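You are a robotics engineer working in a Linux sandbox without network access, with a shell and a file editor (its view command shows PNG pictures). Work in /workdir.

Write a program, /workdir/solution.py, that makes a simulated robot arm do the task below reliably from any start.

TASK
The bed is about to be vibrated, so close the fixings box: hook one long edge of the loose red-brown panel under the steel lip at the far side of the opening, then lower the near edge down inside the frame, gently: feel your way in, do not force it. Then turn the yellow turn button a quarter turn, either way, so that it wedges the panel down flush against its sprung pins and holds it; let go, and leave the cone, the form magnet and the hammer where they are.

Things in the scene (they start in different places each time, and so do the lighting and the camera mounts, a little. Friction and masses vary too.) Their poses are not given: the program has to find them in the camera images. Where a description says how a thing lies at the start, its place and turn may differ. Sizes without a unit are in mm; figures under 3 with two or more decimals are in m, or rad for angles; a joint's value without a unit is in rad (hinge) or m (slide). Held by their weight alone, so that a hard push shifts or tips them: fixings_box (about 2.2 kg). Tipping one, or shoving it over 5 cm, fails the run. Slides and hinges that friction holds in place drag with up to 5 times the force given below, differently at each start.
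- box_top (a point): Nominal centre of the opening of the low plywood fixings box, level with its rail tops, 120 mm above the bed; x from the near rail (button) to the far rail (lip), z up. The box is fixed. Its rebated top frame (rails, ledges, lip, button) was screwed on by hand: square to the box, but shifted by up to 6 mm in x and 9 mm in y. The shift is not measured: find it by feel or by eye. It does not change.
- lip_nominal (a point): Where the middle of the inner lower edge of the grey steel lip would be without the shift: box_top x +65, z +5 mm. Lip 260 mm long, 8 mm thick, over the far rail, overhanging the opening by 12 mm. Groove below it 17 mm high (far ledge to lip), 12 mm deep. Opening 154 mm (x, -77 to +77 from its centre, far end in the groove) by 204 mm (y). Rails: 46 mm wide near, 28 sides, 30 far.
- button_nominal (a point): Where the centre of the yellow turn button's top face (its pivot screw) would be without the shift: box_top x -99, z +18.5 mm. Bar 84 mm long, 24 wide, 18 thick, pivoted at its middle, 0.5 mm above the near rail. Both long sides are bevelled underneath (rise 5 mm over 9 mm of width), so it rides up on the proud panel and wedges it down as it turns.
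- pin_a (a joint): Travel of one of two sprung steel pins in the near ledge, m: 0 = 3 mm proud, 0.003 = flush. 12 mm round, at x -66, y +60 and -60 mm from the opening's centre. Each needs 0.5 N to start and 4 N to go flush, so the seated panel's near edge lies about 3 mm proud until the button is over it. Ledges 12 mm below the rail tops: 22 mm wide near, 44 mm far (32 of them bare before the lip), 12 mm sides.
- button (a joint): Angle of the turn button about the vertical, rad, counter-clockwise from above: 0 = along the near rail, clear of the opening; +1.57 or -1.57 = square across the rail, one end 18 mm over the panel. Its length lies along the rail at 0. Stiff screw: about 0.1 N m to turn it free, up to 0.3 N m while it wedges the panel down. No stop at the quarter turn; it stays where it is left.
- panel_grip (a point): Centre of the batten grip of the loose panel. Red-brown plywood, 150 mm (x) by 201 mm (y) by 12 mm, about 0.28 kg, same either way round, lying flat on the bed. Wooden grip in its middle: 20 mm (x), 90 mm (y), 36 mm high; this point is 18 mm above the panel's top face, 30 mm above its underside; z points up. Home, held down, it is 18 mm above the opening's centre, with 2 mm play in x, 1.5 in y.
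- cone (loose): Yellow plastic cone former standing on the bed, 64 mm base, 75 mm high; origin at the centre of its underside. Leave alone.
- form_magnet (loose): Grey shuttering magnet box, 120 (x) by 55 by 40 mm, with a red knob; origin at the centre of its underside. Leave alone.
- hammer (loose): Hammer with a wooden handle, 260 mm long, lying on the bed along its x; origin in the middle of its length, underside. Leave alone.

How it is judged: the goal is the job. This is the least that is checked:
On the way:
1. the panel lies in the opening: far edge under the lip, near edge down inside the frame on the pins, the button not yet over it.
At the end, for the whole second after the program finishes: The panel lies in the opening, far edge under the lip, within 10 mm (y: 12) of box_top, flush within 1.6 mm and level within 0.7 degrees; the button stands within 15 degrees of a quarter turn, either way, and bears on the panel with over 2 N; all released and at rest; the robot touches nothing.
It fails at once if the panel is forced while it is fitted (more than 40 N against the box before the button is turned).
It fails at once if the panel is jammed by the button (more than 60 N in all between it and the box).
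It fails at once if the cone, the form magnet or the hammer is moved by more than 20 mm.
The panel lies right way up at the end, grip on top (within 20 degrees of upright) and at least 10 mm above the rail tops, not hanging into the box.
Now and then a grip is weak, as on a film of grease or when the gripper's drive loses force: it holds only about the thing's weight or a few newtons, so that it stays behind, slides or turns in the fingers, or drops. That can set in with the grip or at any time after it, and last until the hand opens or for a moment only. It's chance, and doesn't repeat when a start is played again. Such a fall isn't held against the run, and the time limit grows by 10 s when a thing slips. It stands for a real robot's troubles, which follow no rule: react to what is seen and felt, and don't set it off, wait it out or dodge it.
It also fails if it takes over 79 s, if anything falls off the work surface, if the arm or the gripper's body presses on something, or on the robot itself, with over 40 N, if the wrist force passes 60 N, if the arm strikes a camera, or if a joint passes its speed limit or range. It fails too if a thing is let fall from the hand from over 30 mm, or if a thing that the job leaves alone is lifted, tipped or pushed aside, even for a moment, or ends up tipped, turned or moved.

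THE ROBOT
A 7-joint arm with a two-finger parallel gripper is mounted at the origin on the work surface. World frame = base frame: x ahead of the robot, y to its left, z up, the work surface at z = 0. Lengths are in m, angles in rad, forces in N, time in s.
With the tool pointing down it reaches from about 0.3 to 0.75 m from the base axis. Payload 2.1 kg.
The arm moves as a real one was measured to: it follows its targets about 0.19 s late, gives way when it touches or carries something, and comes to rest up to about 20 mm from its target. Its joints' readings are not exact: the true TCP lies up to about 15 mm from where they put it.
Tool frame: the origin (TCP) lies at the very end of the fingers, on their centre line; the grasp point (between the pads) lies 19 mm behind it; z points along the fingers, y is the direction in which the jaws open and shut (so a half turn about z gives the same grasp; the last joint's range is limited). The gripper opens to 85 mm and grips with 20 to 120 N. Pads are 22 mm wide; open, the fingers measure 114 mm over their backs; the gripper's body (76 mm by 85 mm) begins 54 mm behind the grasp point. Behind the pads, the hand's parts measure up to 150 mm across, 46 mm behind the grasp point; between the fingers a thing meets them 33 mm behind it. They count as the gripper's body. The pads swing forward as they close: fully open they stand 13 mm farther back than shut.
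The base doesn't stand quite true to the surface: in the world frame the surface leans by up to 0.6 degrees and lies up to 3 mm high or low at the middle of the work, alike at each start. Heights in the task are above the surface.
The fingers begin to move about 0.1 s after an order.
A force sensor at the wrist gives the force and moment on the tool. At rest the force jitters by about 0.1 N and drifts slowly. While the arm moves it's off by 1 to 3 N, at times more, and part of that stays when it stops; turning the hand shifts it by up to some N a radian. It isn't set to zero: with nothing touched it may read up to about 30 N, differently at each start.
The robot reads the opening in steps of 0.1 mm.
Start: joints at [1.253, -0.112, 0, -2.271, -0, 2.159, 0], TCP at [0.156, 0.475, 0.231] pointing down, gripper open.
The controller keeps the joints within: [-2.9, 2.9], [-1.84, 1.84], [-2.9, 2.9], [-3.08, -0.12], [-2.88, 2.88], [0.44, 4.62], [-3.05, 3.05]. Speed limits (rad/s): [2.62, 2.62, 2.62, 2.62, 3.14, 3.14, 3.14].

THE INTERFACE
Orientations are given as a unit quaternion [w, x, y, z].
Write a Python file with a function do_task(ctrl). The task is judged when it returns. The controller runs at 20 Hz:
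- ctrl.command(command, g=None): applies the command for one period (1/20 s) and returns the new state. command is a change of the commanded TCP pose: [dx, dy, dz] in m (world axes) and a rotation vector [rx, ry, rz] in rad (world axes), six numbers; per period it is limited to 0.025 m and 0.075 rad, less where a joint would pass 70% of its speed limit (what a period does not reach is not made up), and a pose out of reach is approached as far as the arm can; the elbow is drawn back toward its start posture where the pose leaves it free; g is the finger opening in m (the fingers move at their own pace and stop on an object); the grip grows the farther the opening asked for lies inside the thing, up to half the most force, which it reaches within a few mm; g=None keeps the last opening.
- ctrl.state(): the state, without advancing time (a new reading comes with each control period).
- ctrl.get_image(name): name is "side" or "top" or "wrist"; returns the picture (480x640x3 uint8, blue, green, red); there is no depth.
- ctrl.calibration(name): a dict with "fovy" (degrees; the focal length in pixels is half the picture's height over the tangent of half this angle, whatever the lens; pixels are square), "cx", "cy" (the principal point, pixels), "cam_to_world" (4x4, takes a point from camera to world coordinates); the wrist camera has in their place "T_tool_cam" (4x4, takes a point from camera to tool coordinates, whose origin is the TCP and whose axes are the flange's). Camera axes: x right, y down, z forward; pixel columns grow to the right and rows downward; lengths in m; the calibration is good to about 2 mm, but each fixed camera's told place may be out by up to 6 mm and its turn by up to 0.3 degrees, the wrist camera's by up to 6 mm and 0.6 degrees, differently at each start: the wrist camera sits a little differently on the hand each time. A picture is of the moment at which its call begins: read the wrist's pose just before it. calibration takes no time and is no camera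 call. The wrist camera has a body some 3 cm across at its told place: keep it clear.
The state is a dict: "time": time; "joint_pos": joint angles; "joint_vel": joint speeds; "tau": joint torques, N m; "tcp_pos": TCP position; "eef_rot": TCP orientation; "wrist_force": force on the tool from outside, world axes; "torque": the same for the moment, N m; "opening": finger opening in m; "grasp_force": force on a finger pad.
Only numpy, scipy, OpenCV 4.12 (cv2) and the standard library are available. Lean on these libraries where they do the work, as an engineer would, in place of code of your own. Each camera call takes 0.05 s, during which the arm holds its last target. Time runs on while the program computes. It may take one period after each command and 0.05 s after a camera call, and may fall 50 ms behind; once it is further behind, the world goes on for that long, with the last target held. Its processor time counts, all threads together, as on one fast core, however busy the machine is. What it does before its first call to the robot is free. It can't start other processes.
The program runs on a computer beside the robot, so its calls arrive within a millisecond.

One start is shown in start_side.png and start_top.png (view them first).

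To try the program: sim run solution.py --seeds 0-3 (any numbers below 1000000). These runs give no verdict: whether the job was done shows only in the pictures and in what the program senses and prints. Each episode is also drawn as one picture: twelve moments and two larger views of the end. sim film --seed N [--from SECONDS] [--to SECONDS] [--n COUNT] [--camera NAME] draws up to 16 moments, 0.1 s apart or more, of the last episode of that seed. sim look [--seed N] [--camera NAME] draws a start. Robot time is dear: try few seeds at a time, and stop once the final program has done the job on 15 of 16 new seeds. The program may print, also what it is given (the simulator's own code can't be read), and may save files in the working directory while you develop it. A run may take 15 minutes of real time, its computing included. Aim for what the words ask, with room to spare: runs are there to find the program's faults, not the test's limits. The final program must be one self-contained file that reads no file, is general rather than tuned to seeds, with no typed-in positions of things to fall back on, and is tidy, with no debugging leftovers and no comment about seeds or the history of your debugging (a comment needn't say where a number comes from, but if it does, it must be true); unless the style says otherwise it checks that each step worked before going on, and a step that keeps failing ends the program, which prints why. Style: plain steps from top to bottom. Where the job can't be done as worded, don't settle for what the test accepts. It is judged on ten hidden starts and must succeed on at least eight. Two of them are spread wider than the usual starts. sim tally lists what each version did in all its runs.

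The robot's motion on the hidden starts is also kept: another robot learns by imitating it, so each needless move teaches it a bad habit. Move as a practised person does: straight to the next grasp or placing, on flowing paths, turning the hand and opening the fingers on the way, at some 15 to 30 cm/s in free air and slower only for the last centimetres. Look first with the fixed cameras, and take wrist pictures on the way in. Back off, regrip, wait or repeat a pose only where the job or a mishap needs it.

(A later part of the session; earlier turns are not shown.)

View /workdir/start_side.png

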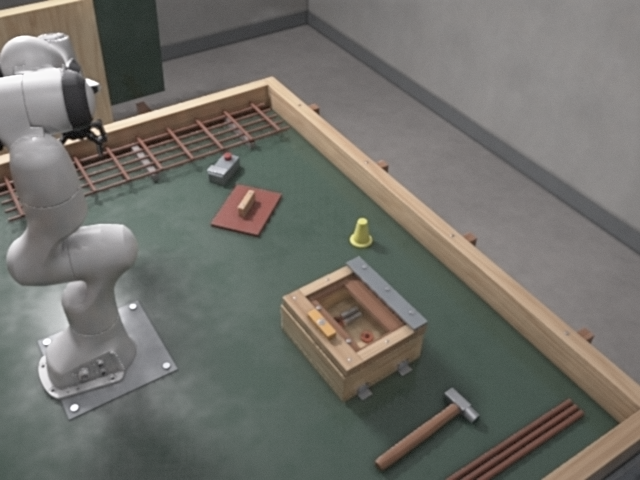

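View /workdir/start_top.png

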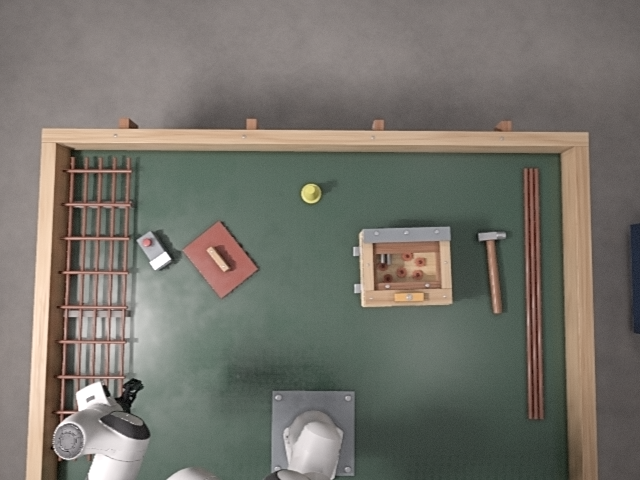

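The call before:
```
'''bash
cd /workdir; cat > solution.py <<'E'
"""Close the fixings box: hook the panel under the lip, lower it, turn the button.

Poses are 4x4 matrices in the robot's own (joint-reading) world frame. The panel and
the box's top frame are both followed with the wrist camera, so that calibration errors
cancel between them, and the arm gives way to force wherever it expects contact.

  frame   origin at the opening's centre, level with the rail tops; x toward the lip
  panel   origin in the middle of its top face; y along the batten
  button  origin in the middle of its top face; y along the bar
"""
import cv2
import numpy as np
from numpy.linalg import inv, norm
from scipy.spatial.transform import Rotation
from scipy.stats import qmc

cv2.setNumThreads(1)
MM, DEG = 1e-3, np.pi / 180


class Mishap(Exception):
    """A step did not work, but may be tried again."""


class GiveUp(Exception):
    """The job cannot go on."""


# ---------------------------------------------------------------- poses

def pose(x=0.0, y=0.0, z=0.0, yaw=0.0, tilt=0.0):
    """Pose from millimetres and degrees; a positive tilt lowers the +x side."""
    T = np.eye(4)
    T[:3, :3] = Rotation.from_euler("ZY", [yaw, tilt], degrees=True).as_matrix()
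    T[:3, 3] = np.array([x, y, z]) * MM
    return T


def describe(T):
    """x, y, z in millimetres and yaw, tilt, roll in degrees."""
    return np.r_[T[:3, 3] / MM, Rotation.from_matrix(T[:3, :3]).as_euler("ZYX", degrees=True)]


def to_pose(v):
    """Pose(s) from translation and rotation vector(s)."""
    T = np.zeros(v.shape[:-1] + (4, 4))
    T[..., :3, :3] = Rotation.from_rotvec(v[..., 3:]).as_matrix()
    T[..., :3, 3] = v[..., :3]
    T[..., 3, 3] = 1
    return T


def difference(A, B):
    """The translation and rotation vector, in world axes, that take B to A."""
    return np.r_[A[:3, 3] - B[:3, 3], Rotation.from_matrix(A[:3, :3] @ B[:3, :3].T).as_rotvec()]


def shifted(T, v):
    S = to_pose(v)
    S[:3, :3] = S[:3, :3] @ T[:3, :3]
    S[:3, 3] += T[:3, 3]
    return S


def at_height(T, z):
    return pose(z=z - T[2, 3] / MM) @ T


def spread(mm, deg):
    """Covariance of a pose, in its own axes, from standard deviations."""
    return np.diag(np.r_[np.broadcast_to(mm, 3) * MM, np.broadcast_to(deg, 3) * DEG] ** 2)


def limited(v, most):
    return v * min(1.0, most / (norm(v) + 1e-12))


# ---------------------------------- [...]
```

```text
seed 1: ran (17.83 s, 0.38 s of it while the program computed)
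  peaks (forces smoothed over 0.04 s; joint_speed as a share of its limit): {'wrist_N': 10.96, 'joint_speed': 0.38}
  printed:
    16.4 s: panel seated, button at -91 degrees
    pick_ 0.3 | carry 4.1 | land_ 7.0 | hook_ 8.3 | let_g 10.3 | turn_ 10.8
    /workdir/data/run_2196310321.pkl
seed 1 drawn, picture: /workdir/pics/film_5_1.png
1 run
 0.42 pick|-446.5  170.7  217.0    2.7   -0.0   -0.3 |err    0.0    0.0    0.0|F    0.1    0.0   -0.0   0.00   0.01   0.00| 85.4 0
 0.52 pick|-445.7  170.6  216.8    2.6    0.0   -0.3 |err   -2.4    3.9    0.2|F   -0.6    0.6    0.3   0.04   0.05  -0.00| 79.9 0
 0.62 pick|-438.7  168.8  214.9    2.3    0.1   -0.5 |err   -3.5    7.6   -0.9|F   -1.2    1.6    0.4   0.11   0.10  -0.00| 66.2 0
 0.72 pick|-419.4  163.1  211.3    2.2    0.1   -1.0 |err   -0.2    6.4   -3.4|F   -1.2    1.8   -0.8   0.16   0.11   0.00| 51.6 0
 0.82 pick|-387.6  152.9  208.0    2.1    0.1   -1.4 |err    8.4   -1.7   -5.1|F   -0.5    1.7   -0.7   0.11   0.04  -0.00| 50.0 0
 0.92 pick|-352.0  139.8  206.8    1.8    0.2   -1.2 |err   17.2  -12.2   -4.6|F    0.3    0.6   -0.8   0.02  -0.06   0.00| 50.0 0
 1.02 pick|-322.0  125.0  207.3    1.4    0.4   -0.8 |err   19.6  -19.6   -2.2|F    1.2   -0.9   -0.0  -0.06  -0.10   0.00| 50.0 0
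 1.12 pick|-301.0  111.2  208.3    1.3    0.4   -0.3 |err   14.4  -20.5    0.6|F    0.2   -0.9   -0.0  -0.08  -0.07  -0.00| 50.0 0
 1.22 pick|-285.1   99.8  208.2    1.5    0.3    0.0 |err    6.2  -16.2    2.4|F   -0.5   -0.3   -0.1  -0.03   0.02  -0.00| 50.0 0
 1.32 pick|-267.1   90.3  206.5    1.6    0.1    0.2 |err    0.6  -11.3    2.7|F   -0.8    0.4    0.7   0.01   0.09  -0.00| 50.0 0
 1.42 pick|-243.0   80.6  203.8    1.7    0.1    0.3 |err   -0.1   -9.7    1.9|F   -0.2    0.7    0.2   0.03   0.07  -0.00| 50.0 0
 1.52 pick|-214.2   68.9  200.9    1.4    0.2    0.5 |err    1.8  -12.3    1.0|F    0.1    0.3    0.2   0.02   0.02   0.00| 50.0 0
 1.62 pick|-185.4   55.2  197.1    1.1    0.3    0.6 |err    2.8  -16.6   -0.9|F   -0.1    0.6   -0.7  -0.05   0.00   0.00| 50.0 0
 1.72 pick|-158.9   43.0  194.3    0.8    0.4    0.6 |err    2.5  -18.2   -1.7|F   -0.5   -0.3   -0.5  -0.08   0.01  -0.00| 50.0 0
 1.82 pick|-134.8   33.9  193.2    0.7    0.2    0.5 |err    2.0  -16.0   -0.9|F   -0.1    0.1    0.1  -0.06   0.03  -0.01| 50.0 0
 1.92 pick|-110.8   26.5  192.6    0.8   -0.1    0.3 |err    2.3  -12.3    0.5|F   -0.1    0.3    0.9  -0.01   0.04   0.00| 50.0 0
 2.02 pick| -85.2   18.1  191.6    0.8   -0.5   -0.0 |err    3.4  -10.3    1.4|F   -0.3    0.7    0.2   0.01   0.03   0.00| 50.0 0
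 2.17 pick| -63.1   12.4  183.3   -0.4    0.2    0.2 |err    6.9  -13.8    2.0|F    0.6    0.0    0.0  -0.06   0.00  -0.00| 50.0 0
 2.32 pick| -32.7    3.0  170.8   -0.7    0.4    0.6 |err    8.6  -14.0    1.4|F    1.2   -0.6    0.7  -0.07  -0.03  -0.01| 50.0 0
 2.42 pick| -19.7   -2.5  154.8   -0.8    0.3    0.6 |err    7.4  -11.1    3.8|F    0.3   -1.2    1.6  -0.09  -0.00  -0.01| 50.0 0
 2.57 pick|  -8.3   -3.4  116.3   -0.5   -0.0    0.2 |err    7.4   -5.2   -5.9|F    0.4   -0.4    0.4  -0.06   0.00  -0.01| 50.0 0
 2.72 pick|  -5.8   -4.8   72.0   -0.1   -0.0   -0.7 |err    4.1    1.3  -21.7|F    0.0   -0.1    0.2   0.07  -0.02   0.01| 50.0 0
 2.82 pick|  -5.5   -8.3   49.9    0.0    0.2   -1.3 |err    0.8    1.7  -26.0|F   -0.6    0.4   -0.5   0.10  -0.00   0.01| 50.0 0
 2.97 pick|  -1.9  -13.2   36.7   -0.2    0.2   -1.2 |err   -0.2   -0.7  -18.6|F   -0.8    0.3   -0.6   0.07   0.01   0.01| 50.0 0
 3.12 pick|   2.0  -12.4   35.5   -0.2   -0.0    0.0 |err    2.6   -0.6   -2.1|F   -0.3   -0.0    0.4   0.05  -0.02   0.01| 50.0 0
 3.22 pick|   1.9  -12.2   32.0   -0.2   -0.1    0.4 |err    2.6    0.0    4.0|F   -0.1   -0.0    0.9   0.04  -0.02   0.01| 50.0 0
 3.37 pick|  -1.5  -12.7   20.9    0.2    0.1    0.1 |err   -0.7    1.7    0.1|F   -0.8    0.2    0.0   0.06   0.02   0.01| 50.0 0
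 3.52 pick|  -3.2  -13.4   12.4    0.3    0.2   -0.1 |err   -2.3    2.6   -4.7|F   -0.6    0.5    0.0   0.07   0.01   0.01| 50.0 0
 3.62 pick|  -3.0  -13.8   11.0    0.2    0.2   -0.1 |err   -2.4    2.0   -4.8|F   -0.4    0.5   -0.1   0.07   0.03   0.01| 50.0 0
 3.77 pick|  -0.7  -14.6   11.6   -0.1    0.1    0.1 |err   -0.9    0.1   -3.2|F   -0.3    0.4    0.0   0.05   0.01   0.01| 50.0 0
 3.87 pick|   0.4  -14.3   12.1   -0.2    0.1    0.2 |err    0.2   -0.4   -2.3|F   -0.4    0.2    0.1   0.04   0.01   0.02| 50.0 0
 3.97 pick|   0.6  -13.6   12.5    0.0    0.1    0.3 |err    0.8    0.1   -1.8|F   -0.4    0.3   -0.0   0.05   0.00   0.01| 36.8 0
 4.07 pick|   0.4  -13.0   12.8    0.4    0.1    0.3 |err    0.9    0.7   -1.3|F   -0.4    0.5    0.4   0.07   0.05   0.00| 21.8 0
 4.22 carr| 120.1  378.2 -115.7  -31.9   -0.3   -0.3 |err    1.1    0.9   -0.9|F   -0.2    0.4   -2.3   0.10  -0.01   0.00| 18.8 61
 4.32 carr| 120.5  377.3 -114.7  -32.0   -0.4   -0.5 |err    1.5    0.2   -5.5|F   -0.3    0.2   -4.0   0.05   0.06   0.01| 18.8 61
 4.42 carr| 121.6  376.2 -107.9  -32.1   -0.7   -0.7 |err    2.6   -0.6   -9.8|F   -0.3   -0.1   -4.8  -0.00   0.04   0.01| 18.8 61
 4.57 carr| 122.4  377.7  -80.3  -32.3   -0.4   -0.9 |err    3.8    1.2   -6.0|F    0.2    0.2   -4.6   0.03   0.03   0.01| 18.8 61
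 4.67 carr| 123.3  379.1  -50.9  -32.3   -0.0   -0.7 |err    4.8    2.5   -0.9|F    0.2   -0.1   -5.8   0.04   0.04   0.01| 18.8 61
 4.82 carr| 124.4  379.2    8.7  -32.3    0.0   -0.6 |err    5.6    2.1   25.5|F    0.2    0.2   -3.4   0.03  -0.01   0.01| 18.8 61
 4.92 carr| 123.2  377.7   43.7  -32.4   -0.5    0.1 |err    4.1    1.0   34.0|F    0.1    0.6   -1.5   0.03  -0.05   0.01| 18.8 61
 5.07 carr| 115.9  372.6   70.0  -32.5   -0.8   -0.1 |err   -2.2    1.9   32.0|F   -1.0    0.7   -1.0   0.09   0.06   0.02| 18.8 61
 5.22 carr| 109.8  357.8   69.7  -31.6   -0.2   -1.2 |err   -5.7    0.9   13.3|F   -0.7    1.4   -2.6   0.11   0.08   0.02| 18.8 61
 5.32 carr| 107.0  341.2   65.1  -30.0    0.4   -1.6 |err   -5.3    3.0    2.5|F   -0.6    2.5   -3.4   0.29   0.01   0.02| 18.8 61
 5.47 carr| 102.6  297.6   60.4  -26.3    1.3   -1.8 |err   -5.3  -13.5   -5.4|F   -0.2    0.6   -4.2   0.03  -0.05   0.02| 18.8 61
 5.62 carr|  95.8  250.9   62.4  -23.5    2.0   -1.9 |err   -6.7  -28.9   -3.8|F   -0.2   -0.3   -3.7  -0.18  -0.05   0.02| 18.8 61
 5.72 carr|  91.5  228.2   64.9  -21.8    2.3   -1.9 |err   -6.4  -25.1   -0.4|F   -0.5   -0.7   -3.9  -0.21  -0.07   0.02| 18.8 61
 5.87 carr|  86.4  205.8   65.9  -18.6    3.1   -1.2 |err   -5.4  -14.5    2.3|F   -0.2    0.2   -3.3  -0.09  -0.09   0.02| 18.8 61
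 6.02 carr|  81.4  179.9   62.0  -15.0    4.0   -0.7 |err   -4.0   -7.7    0.9|F    0.0    1.5   -3.4   0.00  -0.13   0.03| 18.8 61
 6.12 carr|  76.9  155.8   58.0  -13.2    4.6   -0.6 |err   -3.1   -4.4   -0.9|F    0.6    1.8   -3.4   0.06  -0.19   0.02| 18.8 61
 6.27 carr|  68.5  112.2   53.4  -10.3    5.5   -0.5 |err   -4.4  -13.7   -2.3|F    0.4    0.5   -3.0  -0.13  -0.22   0.03| 18.8 61
 6.42 carr|  59.8   72.4   50.4   -7.1    6.4   -0.6 |err   -5.6  -19.8   -1.8|F    0.2    0.1   -3.4  -0.20  -0.22   0.05| 18.8 61
 6.52 carr|  55.5   50.8   49.0   -5.3    6.9   -0.5 |err   -4.4  -14.4   -1.1|F    0.2    0.2   -3.8  -0.13  -0.26   0.05| 18.8 61
 6.67 carr|  52.4   21.0   41.4   -3.4    6.8   -0.0 |err   -3.3  -13.9   -1.7|F    0.1   -0.2   -3.7  -0.19  -0.33   0.05| 18.8 61
 6.82 carr|  47.9    2.9   40.9   -1.2    7.9    0.2 |err   -2.0  -10.6   -1.6|F    0.1   -0.5   -4.3  -0.30  -0.34   0.06| 18.8 61
 6.97 carr|  47.0   17.7   44.6    0.3   10.2    1.1 |err   -0.3   -1.6    3.5|F   -0.2    0.5   -3.1  -0.18  -0.40   0.05| 18.8 61
 7.12 land|  51.5   16.9   36.6    1.3   12.8    1.0 |err    5.1    5.8    3.6|F    0.7    1.7   -2.7  -0.05  -0.55   0.03| 18.8 61
 7.27 land|  55.4    9.9   19.2    0.9   14.5    1.2 |err    8.5    4.0   -5.4|F    1.4    1.0   -4.0  -0.05  -0.75   0.02| 18.8 61
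 7.42 land|  52.4    2.0    4.2    0.3   15.9    0.8 |err    4.3   -1.0  -12.1|F    0.9    0.7   -4.6  -0.01  -0.80   0.04| 18.8 61
 7.57 land|  48.4   -1.9   -1.6   -0.0   16.9    0.2 |err    1.0   -2.5  -10.2|F    0.3    1.2   -4.6   0.06  -0.76   0.04| 18.8 61
 7.72 land|  51.6   -0.7    3.5    0.2   17.0    0.0 |err    3.6   -1.3   -3.0|F    0.3    0.4    0.3  -0.00  -0.01  -0.00| 18.8 61
 7.87 land|  55.1   -0.1    7.1    0.3   16.7   -0.4 |err    5.9   -0.5    2.7|F    0.4    0.7    0.6   0.03  -0.02  -0.01| 18.8 61
 7.97 land|  54.4   -0.2    6.1    0.2   16.7   -0.3 |err    4.7   -0.4    5.0|F    0.8    0.6    0.5  -0.01  -0.07  -0.01| 18.8 61
 8.12 land|  49.5    0.3    0.7   -0.0   17.2    0.5 |err   -0.4    0.1    4.8|F    0.4    0.7    0.4  -0.04  -0.03  -0.00| 18.8 61
 8.27 land|  45.4    1.2   -7.7   -0.3   17.7    0.7 |err   -4.3    1.3    1.9|F   -0.0    0.4    0.1  -0.06   0.00  -0.00| 18.8 61
 8.37 hook|  45.7    1.0  -10.2   -0.2   17.7    0.5 |err   -4.3    1.1    2.0|F   -1.6    0.7    6.2   0.23   0.57  -0.00| 18.8 62
 8.52 hook|  50.1    1.1   -9.6    0.2   17.2    0.3 |err   -2.4    0.7    3.7|F   -1.2   -0.4    4.7   0.05   0.47   0.13| 18.8 62
 8.67 hook|  53.5    1.4   -9.7    0.1   16.7   -0.2 |err   -3.3    1.0    4.6|F   -1.2   -1.0    3.6  -0.19   0.44   0.15| 18.8 61
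 8.77 hook|  56.6    1.3   -9.5   -0.1   16.5   -0.2 |err   -4.3    1.2    4.7|F   -1.3   -1.1    2.8  -0.24   0.45   0.14| 18.8 61
 8.92 hook|  65.5    0.9  -10.4    0.2   16.0   -0.9 |err   -0.5    0.6    3.9|F   -1.6   -0.3    4.0   0.10   0.51   0.14| 18.8 62
 9.07 hook|  73.8    1.6  -10.4    0.2   15.8   -1.1 |err    2.8    0.6    3.4|F   -2.5    0.5    5.4   0.41   0.94  -0.02| 18.8 62
 9.17 hook|  73.7    1.3  -10.7    0.1   16.1   -0.8 |err    0.9    0.7    3.4|F   -2.3    1.7    5.8   0.73   0.90  -0.09| 18.8 62
 9.32 hook|  73.8   -0.1  -11.5   -0.3   15.8   -0.0 |err   -0.2    0.2    3.9|F   -2.6    3.1    7.0   0.73   1.00  -0.06| 18.8 62
 9.47 hook|  74.6   -2.2  -11.5   -0.7   14.3    0.4 |err   -0.3   -1.4    4.1|F   -5.0    5.4    8.7   1.18   1.78   0.08| 18.8 62
 9.57 hook|  75.7   -2.8  -11.6   -0.8   12.6    0.3 |err    0.2   -2.0    3.8|F   -6.4    6.4   10.1   1.35   2.32   0.03| 18.8 62
 9.72 hook|  75.9   -2.4  -11.7   -0.5    9.1   -0.2 |err   -0.3   -1.8    1.9|F   -4.7    4.7    7.3   1.03   1.72   0.04| 18.8 62
 9.87 hook|  76.1   -1.9  -10.9   -0.4    5.9    0.3 |err   -0.6   -1.5    0.4|F   -2.7    2.9    5.4   0.65   1.11   0.06| 18.8 62
 9.97 hook|  76.5   -1.8  -11.0   -0.3    4.3    0.2 |err   -0.4   -1.3    0.5|F   -2.2    1.8    4.4   0.42   0.97   0.07| 18.8 62
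10.12 hook|  76.7   -1.6  -10.9   -0.2    2.2    0.2 |err   -0.2   -1.2    0.6|F   -1.1    1.0    4.0   0.35   0.77   0.06| 18.8 61
10.27 hook|  76.7   -1.3   -8.5   -0.2    0.5   -0.7 |err   -0.0   -1.0    0.7|F   -0.6    0.4    5.1   0.32   0.67   0.05| 18.8 62
10.37 let_|   0.5  -12.8   14.2   -0.2    0.5   -0.3 |err   -0.6    0.1    2.5|F   -0.1    0.1    3.8   0.08   0.75   0.01| 18.8 61
10.47 let_|   0.8  -11.9   14.3   -0.2    0.4   -0.2 |err   -0.3    1.2    2.4|F   -0.1    0.5    4.2   0.07   0.74   0.00| 32.0 0
10.57 let_|   1.7  -11.3   15.3   -0.1    0.3   -0.2 |err    0.6    2.0    2.8|F    0.0    0.5    4.3   0.05   0.72  -0.00| 47.0 0
10.67 let_|   2.7  -10.8   16.8   -0.1    0.2   -0.2 |err    1.5    2.6    1.6|F   -0.0    0.6    4.1   0.06   0.72  -0.00| 50.0 0
10.77 let_|   3.7  -11.1   20.4   -0.0   -0.0   -0.4 |err    2.4    2.1   -2.4|F   -0.2    0.7    3.5   0.04   0.71  -0.00| 50.0 0
10.92 turn|   3.5  -11.2   37.9   -0.1   -0.2   -0.2 |err    3.9    1.2   -0.3|F    0.4    0.7    4.0   0.03   0.70  -0.00| 50.0 0
11.07 turn|  -3.1  -11.3   64.8   -0.6   -0.3    0.0 |err    7.2   -0.7   11.4|F    0.1    0.9    5.1   0.05   0.66  -0.01| 50.0 0
11.22 turn| -24.1  -13.7   82.4   -3.3   -0.6   -0.1 |err    7.0   -5.9   20.5|F    0.8    0.6    6.2   0.00   0.62  -0.00| 50.0 0
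11.37 turn| -65.7  -10.4   73.5   -7.8    0.6    0.6 |err   -8.1   -5.0   11.5|F    0.3    0.9    6.0   0.03   0.72  -0.01| 50.0 0
11.52 turn|-103.4   -3.3   51.2  -10.9    0.9    0.7 |err  -23.4   -0.7   -5.8|F   -1.6   -0.4    3.7   0.01   0.88  -0.00| 50.0 0
11.67 turn|-112.7    5.9   37.4  -11.5    0.5    0.6 |err  -21.6    6.9   -9.2|F   -0.2   -0.0   -0.0   0.04   0.03  -0.01| 50.0 0
11.82 turn|-102.1   10.3   32.3  -10.5   -0.2    0.1 |err   -6.8   10.8   -2.8|F    1.8    0.0    0.8   0.02  -0.09  -0.01| 50.0 0
11.92 turn| -97.2   11.6   28.2  -10.1   -0.4    0.0 |err   -0.2   11.9    0.9|F    2.5    0.7    1.4   0.06  -0.16  -0.01| 50.0 0
12.07 turn| -98.1    8.0   17.6  -10.3   -0.1   -0.0 |err    0.6    8.1   -0.6|F    2.6    0.1    0.9   0.03  -0.13  -0.02| 50.0 0
12.22 turn|-100.7    2.5    6.4  -10.8    0.2   -0.0 |err   -1.6    2.5   -5.5|F    2.4   -0.1    0.8  -0.00  -0.11  -0.02| 50.0 0
12.32 turn|-101.4   -0.0    2.7  -11.0    0.4   -0.0 |err   -2.4    0.0   -6.8|F    2.0   -0.4    0.2  -0.01  -0.10  -0.02| 50.0 0
12.47 turn| -98.5   -1.8    4.5  -10.9    0.1   -0.2 |err    0.5   -1.8   -3.1|F    1.8   -0.0    1.2   0.01  -0.10  -0.02| 50.0 0
12.62 turn| -95.5   -2.0    6.4  -10.7   -0.1   -0.3 |err    3.6   -2.0   -0.4|F    2.1   -0.0    1.4   0.02  -0.12  -0.01| 50.0 0
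12.72 turn| -95.0   -1.7    6.4  -10.7   -0.1   -0.3 |err    4.0   -1.7   -0.0|F    2.1    0.1    1.1   0.03  -0.12  -0.02| 50.0 0
12.87 turn| -95.9   -2.4    6.4  -10.8   -0.1   -0.2 |err    3.2   -2.4    0.2|F    2.2   -0.0    0.9   0.01  -0.11  -0.02| 50.0 0
13.02 turn| -96.9   -3.2    6.3  -10.9   -0.1   -0.2 |err    2.2   -3.2    0.2|F    2.1   -0.2    1.0   0.00  -0.11  -0.02| 50.0 0
13.12 turn| -96.8   -3.1    6.3  -10.9   -0.2   -0.2 |err    2.3   -3.1    0.3|F    2.1   -0.2    1.0   0.01  -0.10  -0.02| 50.0 0
13.27 turn| -95.8   -2.1    6.2  -10.7   -0.2   -0.1 |err    3.1   -2.2    0.2|F    2.3   -0.0    1.0   0.01  -0.12  -0.02| 50.0 0
13.42 turn| -96.0   -1.3    5.6  -10.5   -0.2   -0.0 |err    3.0   -1.3   -0.4|F    2.2   -0.1    0.9   0.01  -0.12  -0.02| 50.0 0
13.52 turn| -96.7   -1.2    5.1  -10.5   -0.1    0.0 |err    2.3   -1.2   -0.9|F    2.2   -0.1    1.0   0.01  -0.11  -0.02| 50.0 0
13.67 turn| -97.8   -1.5    4.6  -10.5   -0.0    0.0 |err    1.2   -1.5   -1.4|F    2.2   -0.2    0.8   0.01  -0.10  -0.03| 50.0 0
13.77 turn| -98.1   -1.5    4.8  -10.4   -0.0    0.0 |err    0.9   -1.5   -1.2|F    2.2   -0.2    0.7  -0.01  -0.11  -0.02| 44.1 0
13.87 turn| -98.0   -1.1    5.3  -10.4   -0.1    0.0 |err    1.0   -1.1   -0.7|F    2.3   -0.1    0.6   0.00  -0.11  -0.02| 29.2 0
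13.97 turn|-100.2   -0.2    5.8  -10.2    0.2    0.0 |err   -1.2   -0.2   -0.2|F    4.0   -1.3    1.9  -0.38  -0.77  -0.21| 22.1 62
14.07 turn|-100.2   -0.3    5.9  -10.2    0.2    0.0 |err   -1.2   -0.3   -0.1|F    4.1   -1.9   -1.2  -0.47  -0.67  -0.23| 22.1 61
14.17 turn|-100.2   -0.3    5.8  -11.2    0.2    0.0 |err   -1.2   -0.3   -0.2|F    3.8   -2.1   -1.2  -0.56  -0.50   0.18| 22.1 61
14.27 turn|-100.2   -0.3    5.9  -14.9    0.2    0.0 |err   -1.2   -0.3   -0.1|F    2.5   -1.9   -0.8  -0.45  -0.24   0.35| 22.1 61
14.37 turn|-100.2   -0.3    5.8  -21.0    0.2    0.0 |err   -1.2   -0.3   -0.2|F    0.5   -1.1    0.3  -0.19   0.26   0.38| 22.1 62
< truncated lines 121-126 >
....39| 22.1 62
15.07 turn|-100.8    0.2    5.9  -61.9    0.1   -0.4 |err   -1.8    0.2   -0.1|F   -1.9    0.0    1.6   0.47   0.55   0.38| 22.1 62
15.17 turn|-100.8    0.3    5.9  -67.6    0.1   -0.4 |err   -1.8    0.3   -0.1|F   -2.4    0.1    1.2   0.50   0.59   0.38| 22.1 62
15.27 turn|-100.8    0.4    6.0  -73.4    0.1   -0.3 |err   -1.8    0.4   -0.0|F   -2.7    0.7    1.1   0.54   0.61   0.38| 22.1 62
15.37 turn|-100.9    0.5    5.9  -79.1    0.1   -0.3 |err   -1.9    0.5   -0.1|F   -2.7    0.3    1.1   0.57   0.61   0.38| 22.1 62
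15.47 turn|-100.9    0.7    5.9  -84.6    0.1   -0.3 |err   -1.8    0.7   -0.1|F   -3.1    0.3    1.3   0.59   0.63   0.37| 22.1 62
15.57 turn|-100.8    0.7    5.9  -88.7    0.1   -0.3 |err   -1.8    0.7   -0.1|F   -3.5    0.8    1.2   0.59   0.66   0.37| 22.1 62
15.67 turn|-100.8    0.8    6.0  -90.5    0.1   -0.2 |err   -1.8    0.8   -0.0|F   -3.7    0.6    1.0   0.54   0.71   0.36| 22.1 62
15.77 turn|-100.7    0.7    5.7  -91.0    0.0   -0.1 |err   -1.4    0.6   -0.3|F   -1.3    0.1    0.3   0.28   0.14   0.10| 28.0 0
15.87 turn|-100.0    0.1    6.6  -91.0   -0.2    0.2 |err   -0.2   -0.3    0.7|F   -0.5   -0.3    0.6   0.14  -0.08  -0.04| 42.9 0
15.97 turn| -99.7   -0.2    8.8  -91.0   -0.3    0.3 |err    0.5   -0.7    0.8|F   -0.4   -0.3    0.7   0.14  -0.09  -0.07| 50.0 0
16.07 turn| -98.6   -1.2   12.9  -91.0   -0.6    0.6 |err    1.9   -1.8   -1.9|F   -0.4   -0.4   -0.1   0.14  -0.10  -0.07| 50.0 0
16.17 turn| -98.5   -0.6   21.9  -91.0   -0.6    0.8 |err    2.0   -1.1   -5.0|F   -0.4    0.0   -0.4   0.13  -0.10  -0.06| 50.0 0
16.27 turn| -99.3    1.7   39.4  -91.0   -0.2    0.8 |err    1.2    1.2   -0.5|F   -0.2    0.3   -0.5   0.15  -0.08  -0.06| 50.0 0
16.37 turn| -98.9    2.7   61.4  -90.9   -0.0    1.0 |err    1.5    2.3   11.6|F   -0.0   -0.1    1.1   0.14  -0.10  -0.07| 50.0 0
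 0.05 top   FRAME 0.98  561.3 -279.4  120.0   13.0    0.0    0.0 | d    0.9   -1.7    0.0   -2.0    0.0    0.0 | sd    0.5    0.7    0.1
 0.05 top   PANEL 1.00  512.4  156.0   12.0  -20.9    0.0   -0.0 | d   -0.3    2.0    0.0   -0.9    0.0   -0.0 | sd    0.8    0.9    0.1
 0.05 top  BUTTON 0.70  464.8 -301.6  138.5    1.2    0.0    0.0 | d   -0.0   -0.0    0.0  -11.8   -0.0   -0.0 | sd    0.7    1.0    0.1
 2.07 pick  PANEL 1.00  526.0  141.1   17.1  -19.9   -0.6   -0.4 | d   18.0   -9.1    5.1    0.9   -0.6   -0.4 | sd    0.3    0.3    1.1
 2.27 pick  PANEL 1.00  524.6  139.5   16.9  -19.9   -0.6   -0.3 | d   -0.8   -2.0   -0.3    0.1    0.0    0.0 | sd    0.3    0.3    1.0
 2.47 pick  PANEL 1.00  523.5  138.7   16.4  -19.8   -0.6   -0.3 | d   -0.8   -1.2   -0.5    0.1    0.0   -0.0 | sd    0.3    0.2    0.8
 2.67 pick  PANEL 1.00  522.8  139.2   16.3  -19.7   -0.5   -0.3 | d   -0.8    0.2   -0.0    0.1    0.1    0.1 | sd    0.4    0.2    0.6
 2.87 pick  PANEL 1.00  522.5  140.0   16.3  -19.6   -0.3   -0.2 | d   -0.7    0.7   -0.0    0.1    0.1    0.0 | sd    0.6    0.2    0.6
 3.07 pick  PANEL 1.00  521.9  140.2   16.1  -19.6   -0.3   -0.2 | d   -0.5   -0.1   -0.2    0.1    0.1    0.0 | sd    0.6    0.2    0.6
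 3.27 pick  PANEL 1.00  521.9  140.2   16.0  -19.7   -0.4   -0.2 | d   -0.0    0.0   -0.1   -0.1   -0.1    0.0 | sd    0.7    0.1    0.6
 3.47 pick  PANEL 1.00  521.9  140.6   16.0  -19.6   -0.3   -0.2 | d   -0.2    0.4    0.1    0.1    0.0   -0.0 | sd    0.7    0.1    0.5
 3.67 pick  PANEL 1.00  521.8  140.7   16.1  -19.6   -0.3   -0.2 | d   -0.1    0.0    0.0   -0.0    0.0   -0.0 | sd    0.8    0.1    0.5
 4.17 pick  PANEL 1.00  522.8  140.6   16.2  -19.1   -0.3   -0.3 | d    1.0    0.2    0.2    0.5   -0.0   -0.1 | sd    0.4    0.1    0.4
 4.47 carr  PANEL 1.00  524.4  139.2   23.2  -19.2   -0.7   -0.7 | d   -0.0   -0.1   -0.0    0.0    0.0    0.0 | sd    0.3    0.1    0.6
 4.77 carr  PANEL 0.98  526.1  143.4   99.5  -19.2    0.1   -1.0 | d   -0.1    0.4   -0.6    0.1    0.0   -0.3 | sd    0.3    0.1    0.6
 4.97 carr  PANEL 1.00  525.8  141.1  174.6  -19.6   -0.6   -0.2 | d    0.1   -0.1   -0.4   -0.2   -0.1   -0.3 | sd    0.3    0.1    0.6
 5.17 carr  PANEL 1.00  518.5  131.2  203.1  -19.5   -0.7   -0.5 | d   -0.1    0.1   -0.3    0.1    0.0   -0.2 | sd    0.3    0.1    0.6
 5.37 carr  PANEL 1.00  517.5   99.3  197.7  -17.0    0.4   -1.5 | d    0.0    0.0    0.1    0.0   -0.0    0.1 | sd    0.3    0.1    0.6
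 5.57 carr  PANEL 1.00  523.4   33.9  194.6  -12.5    1.4   -1.8 | d    0.2   -0.2    0.3   -0.2   -0.1    0.1 | sd    0.3    0.1    0.6
 5.77 carr  PANEL 1.00  525.7  -24.7  200.3   -8.8    2.3   -1.5 | d   -0.0    0.0    0.4    0.0   -0.0    0.3 | sd    0.3    0.1    0.6
 5.97 carr  PANEL 1.00  525.5  -60.6  201.5   -4.4    3.3   -0.9 | d   -0.0   -0.1    0.3   -0.0   -0.0    0.3 | sd    0.3    0.1    0.6
 6.17 carr  PANEL 0.98  527.4 -109.9  195.9   -0.2    4.6   -0.5 | d   -0.1    0.0   -0.1    0.0    0.0    0.1 | sd    0.3    0.1    0.6
 6.37 carr  PANEL 1.00  529.6 -173.3  191.5    3.7    5.9   -0.7 | d   -0.1    0.1   -0.3    0.0    0.0   -0.2 | sd    0.3    0.1    0.6
 6.57 carr  PANEL 0.96  531.6 -227.0  189.7    7.8    6.9   -0.8 | d    0.0    0.2   -0.3    0.1   -0.0   -0.3 | sd    0.3    0.1    0.6
 6.57 carr  FRAME 0.79  558.8 -280.0  126.7   14.0    0.9   -0.5 | d   -2.5   -0.0    6.7    1.0    0.9   -0.5 | sd    0.8    7.0    1.0
 6.72 carr  PANEL 0.89  533.6 -259.7  188.8   10.5    7.6   -0.8 | d    0.0   -0.1   -0.1    0.0   -0.0   -0.2 | sd    0.3    0.1    0.6
 6.72 carr  FRAME 0.52  558.4 -280.1  125.0   14.2    0.9    0.1 | d   -0.4   -0.0   -1.7    0.3    0.1    0.6 | sd    0.8    7.1    1.1
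 6.87 carr  PANEL 0.91  535.2 -280.7  191.2   12.6    8.5   -0.3 | d    0.5    0.0    1.2   -0.1   -0.2    0.1 | sd    0.3    0.1    0.7
 6.87 carr  FRAME 1.00  562.9 -298.4  123.6   13.6    0.9   -0.9 | d   -0.5  -18.8   -3.2   -0.3   -0.0   -0.4 | sd    0.7    0.2    0.7
 7.02 land  PANEL 0.98  536.2 -286.0  194.4   13.7   10.9    0.4 | d    0.4    0.1    1.1    0.0   -0.2    0.1 | sd    0.3    0.1    0.6
 7.02 land  FRAME 1.00  562.6 -298.8  123.3   13.7    0.8   -0.8 | d   -0.4   -0.3   -0.3    0.1   -0.0    0.1 | sd    0.6    0.2    0.7
 7.17 land  PANEL 0.95  541.6 -287.6  189.1   14.6   13.6    1.0 | d    0.1   -0.2    0.9   -0.2   -0.0    0.9 | sd    0.3    0.2    0.6
 7.17 land  FRAME 1.00  562.6 -299.2  123.4   13.7    0.8   -0.8 | d   -0.1   -0.4    0.0   -0.0   -0.0    0.0 | sd    0.5    0.2    0.8
 7.32 land  PANEL 0.89  547.8 -293.2  174.0   14.4   15.2    0.5 | d    0.3    0.0    1.1    0.0   -0.1    0.1 | sd    0.3    0.1    0.7
 7.32 land  FRAME 1.00  562.6 -299.4  123.7   13.8    0.8   -0.8 | d   -0.0   -0.2    0.4    0.1   -0.0    0.0 | sd    0.5    0.2    0.8
 7.47 land  PANEL 0.91  545.7 -301.7  158.5   13.6   16.9   -0.2 | d   -0.4   -0.3   -1.9   -0.2    0.1   -0.1 | sd    0.3    0.1    0.6
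 7.47 land  FRAME 1.00  562.6 -298.9  123.8   13.8    0.9   -0.8 | d    0.1    0.5    0.1   -0.0    0.1    0.0 | sd    0.3    0.4    0.9
 7.62 land  PANEL 0.98  543.7 -304.6  155.6   13.7   17.8   -0.6 | d   -0.2    0.4   -0.2    0.1    0.1   -0.1 | sd    0.3    0.1    0.6
 7.62 land  FRAME 0.84  562.6 -298.6  123.8   13.8    0.9   -0.7 | d    0.1    0.3   -0.1    0.0    0.0    0.0 | sd    0.4    0.4    1.0
 7.82 land  PANEL 1.00  548.6 -302.3  162.7   13.9   17.7   -1.1 | d    0.0   -0.0    0.1    0.1   -0.0   -0.3 | sd    0.3    0.1    0.6
 7.82 land  FRAME 1.00  562.3 -298.6  123.6   13.7    0.9   -0.7 | d   -0.3    0.0   -0.2   -0.0   -0.0    0.0 | sd    0.3    0.9    1.1
 8.02 land  PANEL 0.93  549.2 -301.7  163.0   13.6   17.6   -0.7 | d   -0.0   -0.0    0.0   -0.1    0.0    0.3 | sd    0.3    0.2    0.7
 8.02 land  FRAME 0.94  562.3 -298.6  123.5   13.7    0.9   -0.7 | d    0.0    0.0   -0.1   -0.0    0.0    0.0 | sd    0.3    1.2    1.2
 8.22 land  PANEL 0.96  542.9 -302.6  155.8   13.3   18.2   -0.1 | d    0.1   -0.3   -0.1   -0.2   -0.0   -0.0 | sd    0.3    0.2    0.6
 8.22 land  FRAME 0.90  562.7 -298.7  123.6   13.7    0.8   -0.7 | d    0.3   -0.1    0.0   -0.0   -0.0    0.0 | sd    0.4    0.4    1.1
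 8.42 hook  PANEL 0.96  541.4 -302.6  147.9   13.4   18.5   -0.1 | d    0.1   -0.1   -0.0    0.1   -0.1    0.1 | sd    0.3    0.2    0.7
 8.42 hook  FRAME 0.81  562.9 -298.9  123.5   13.7    0.8   -0.7 | d    0.1   -0.2   -0.1    0.0   -0.0    0.0 | sd    0.4    0.3    1.2
 8.62 hook  PANEL 0.90  546.3 -301.8  146.9   13.7   17.8   -0.8 | d    0.1    0.0   -0.6   -0.1   -0.0   -0.3 | sd    0.3    0.2    0.9
 8.62 hook  FRAME 0.95  562.9 -299.1  123.4   13.7    0.8   -0.7 | d    0.0   -0.2   -0.0   -0.0   -0.0    0.0 | sd    0.4    0.3    1.2
 8.82 hook  PANEL 0.80  550.9 -300.2  146.3   13.6   17.4   -1.4 | d   -0.2    0.0   -0.6    0.1    0.1   -0.6 | sd    0.3    0.1    1.0
 8.82 hook  FRAME 0.98  562.9 -299.2  123.4   13.7    0.8   -0.7 | d   -0.0   -0.1   -0.0    0.0   -0.0   -0.0 | sd    0.4    0.3    1.3
 9.02 hook  PANEL 0.90  563.3 -298.1  145.2   13.9   16.7   -1.7 | d   -0.0    0.2    0.2    0.1    0.0   -0.0 | sd    0.5    0.2    1.5
 9.02 hook  FRAME 0.70  562.8 -299.9  123.7   13.8    0.9   -0.5 | d   -0.3   -0.7    0.3    0.0    0.1    0.2 | sd    0.6    0.3    0.8
 9.22 hook  PANEL 0.90  567.6 -297.6  144.8   13.6   17.0   -1.0 | d    0.1   -0.4   -0.4   -0.1   -0.0    0.3 | sd    0.5    0.2    1.5
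 9.22 hook  FRAME 0.66  562.9 -299.9  123.8   13.8    1.0   -0.4 | d    0.1   -0.0    0.1    0.0    0.0    0.1 | sd    0.6    0.9    0.8
 9.42 hook  PANEL 0.97  568.2 -298.8  143.8   13.2   16.4   -0.2 | d    0.0    0.1   -0.1   -0.0   -0.0    0.1 | sd    0.5    0.2    1.5
 9.42 hook  FRAME 0.65  562.9 -299.9  123.7   13.8    1.0   -0.4 | d    0.1   -0.0   -0.1    0.0    0.0    0.0 | sd    0.6    1.2    0.8
 9.62 hook  PANEL 0.97  568.6 -300.2  140.4   13.1   13.6   -0.4 | d   -0.0    0.2    0.3    0.2    0.0   -0.4 | sd    0.5    0.2    1.5
 9.62 hook  FRAME 0.65  563.7 -299.7  123.9   13.7    0.9   -0.4 | d    0.8    0.0    0.2   -0.0   -0.1    0.0 | sd    0.7    1.4    0.7
 9.82 hook  PANEL 0.92  567.6 -300.3  135.3   13.2    8.9    0.0 | d   -0.1   -0.0    0.9   -0.0    0.0    0.7 | sd    0.5    0.2    1.3
 9.82 hook  FRAME 0.67  563.9 -299.6  123.7   13.7    0.9   -0.3 | d    0.3    0.0   -0.1   -0.0   -0.0    0.0 | sd    0.8    1.6    0.6
10.02 hook  PANEL 0.97  566.9 -300.4  130.6   13.4    5.2    0.0 | d   -0.0   -0.2    0.2    0.1    0.0    0.2 | sd    0.5    0.2    1.2
10.02 hook  FRAME 0.52  564.0 -299.6  123.5   13.7    0.9   -0.3 | d    0.1   -0.0   -0.2    0.0    0.0    0.0 | sd    0.9    1.8    0.5
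10.22 hook  PANEL 0.97  566.3 -300.2  129.2   13.5    2.5   -0.9 | d   -0.3    0.2    2.4    0.1    0.1   -0.7 | sd    0.5    0.2    1.2
10.22 hook  FRAME 0.40  563.2 -299.8  124.6   13.7    0.8   -0.3 | d   -0.7    0.0    0.9    0.0   -0.0    0.1 | sd    0.9    1.8    0.5
10.82 let_  PANEL 1.00  564.9 -300.0  128.4   13.4    1.4   -0.5 | d   -1.0    0.3    0.5   -0.2    0.0    0.6 | sd    1.1    0.3    1.9
10.82 let_  FRAME 0.30  563.6 -299.7  124.2   13.7    0.8   -0.3 | d   -0.4    0.0    0.5    0.0   -0.0    0.0 | sd    0.9    1.8    0.5
10.97 turn  FRAME 0.59  564.0 -299.6  123.2   13.6    1.0   -0.4 | d    0.1   -0.0   -0.6   -0.1    0.1   -0.0 | sd    0.8    1.8    0.4
11.12 turn  FRAME 0.78  563.5 -299.7  123.0   13.5    1.0   -0.4 | d   -0.4    0.0   -0.8   -0.2    0.1   -0.1 | sd    0.7    1.8    0.4
11.27 turn  FRAME 0.69  563.2 -299.1  122.8   13.4    1.0   -0.5 | d   -0.2    0.7   -0.1   -0.1    0.0   -0.1 | sd    0.6    0.3    0.3
11.42 turn  FRAME 0.86  563.5 -299.0  123.0   13.4    1.0   -0.5 | d    0.4    0.0    0.2   -0.0   -0.0    0.0 | sd    0.4    0.9    0.6
11.42 turn BUTTON 0.62  467.2 -321.7  143.2    2.6    0.9   -0.6 | d   -0.3    0.0    0.0    1.0    0.0    0.0 | sd    0.4    0.5    0.5
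11.57 turn  FRAME 0.87  563.1 -299.1  122.9   13.4    0.9   -0.5 | d   -0.4    0.0   -0.0    0.0   -0.1    0.0 | sd    0.2    1.2    1.0
11.57 turn BUTTON 0.53  466.6 -321.9  142.8    2.9    0.8   -0.6 | d   -0.6   -0.0   -0.2    0.3    0.0    0.0 | sd    0.6    0.5    0.5
11.77 turn  FRAME 0.50  562.0 -299.3  122.9   13.4    0.8   -0.5 | d   -1.1    0.0   -0.1   -0.0   -0.1    0.0 | sd    0.2    1.4    1.3
11.77 turn BUTTON 0.59  466.5 -321.9  142.8    2.6    0.8   -0.6 | d   -0.6    0.0   -0.2   -0.0    0.0    0.0 | sd    0.5    0.5    0.5
11.97 turn  FRAME 0.81  564.0 -298.9  122.8   13.4    0.9   -0.5 | d    0.9    0.0   -0.1    0.0   -0.0    0.0 | sd    0.2    1.4    1.3
11.97 turn BUTTON 0.43  467.1 -321.7  142.7    2.5    0.8   -0.6 | d   -0.8    0.0   -0.2   -0.2   -0.0    0.0 | sd    0.5    0.5    0.5
12.17 turn  FRAME 0.75  564.2 -298.8  122.8   13.4    0.9   -0.5 | d    0.2    0.0   -0.0   -0.0    0.0   -0.0 | sd    0.3    1.6    1.5
12.17 turn BUTTON 0.62  466.5 -321.6  142.7    3.1    0.8   -0.6 | d   -1.6    0.0   -0.2    0.4    0.0    0.0 | sd    0.6    0.5    0.5
12.37 turn  FRAME 0.74  564.0 -298.8  122.8   13.4    0.9   -0.5 | d   -0.2   -0.0    0.0    0.0   -0.0    0.0 | sd    0.3    1.8    1.7
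12.37 turn BUTTON 0.30  467.9 -321.6  142.7    1.4    0.8   -0.6 | d   -0.1   -0.0   -0.1   -1.7    0.0    0.0 | sd    1.1    0.5    0.5
12.57 turn  FRAME 0.65  564.1 -298.8  122.8   13.4    0.9   -0.5 | d    0.1    0.0   -0.0    0.0   -0.0    0.0 | sd    0.3    2.0    1.9
12.57 turn BUTTON 0.15  468.0 -321.6  142.7    1.1    0.7   -0.6 | d   -0.1   -0.0   -0.1   -2.0   -0.0    0.0 | sd    1.1    0.5    0.5
12.77 turn  FRAME 0.62  564.2 -298.8  122.8   13.4    0.9   -0.5 | d    0.1    0.0   -0.0   -0.0   -0.0   -0.0 | sd    0.3    2.1    2.0
12.77 turn BUTTON 0.15  467.8 -321.6  142.7    1.5    0.7   -0.6 | d   -0.3    0.0   -0.1   -1.6   -0.0    0.0 | sd    1.0    0.5    0.5
12.97 turn  FRAME 0.74  564.3 -298.8  122.8   13.4    0.9   -0.5 | d    0.1    0.0   -0.0   -0.0    0.0   -0.0 | sd    0.3    2.3    2.2
12.97 turn BUTTON 0.25  468.1 -321.6  142.7    1.0    0.7   -0.6 | d   -0.1   -0.0   -0.1   -2.1   -0.0    0.0 | sd    1.0    0.5    0.5
13.17 turn  FRAME 0.74  564.2 -298.8  122.8   13.4    0.9   -0.5 | d   -0.1   -0.0    0.0    0.0   -0.0    0.0 | sd    0.3    2.4    2.3
13.17 turn BUTTON 0.30  468.1 -321.6  142.6    1.0    0.7   -0.6 | d   -0.1   -0.0   -0.1   -2.1   -0.0    0.0 | sd    1.0    0.5    0.5
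13.37 turn  FRAME 0.65  564.2 -298.8  122.8   13.4    0.9   -0.5 | d    0.0    0.0   -0.0    0.0   -0.0    0.0 | sd    0.4    2.6    2.5
13.37 turn BUTTON 0.10  468.2 -321.6  142.7    1.0    0.7   -0.6 | d   -0.0   -0.0   -0.1   -2.1   -0.0    0.0 | sd    1.1    0.5    0.5
13.57 turn  FRAME 0.83  564.2 -298.8  122.8   13.4    0.9   -0.5 | d    0.0    0.0   -0.0   -0.0    0.0   -0.0 | sd    0.4    2.7    2.6
13.57 turn BUTTON 0.30  468.0 -321.6  142.7    1.2    0.7   -0.6 | d   -0.2   -0.0   -0.1   -1.9   -0.0    0.0 | sd    1.0    0.5    0.5
16.42 turn BUTTON 0.95  468.3 -322.1  142.7  -77.8   -0.5   -0.9 | d    0.5    0.0   -0.1   -1.4    0.0    0.0 | sd    0.3    0.5    0.5
```

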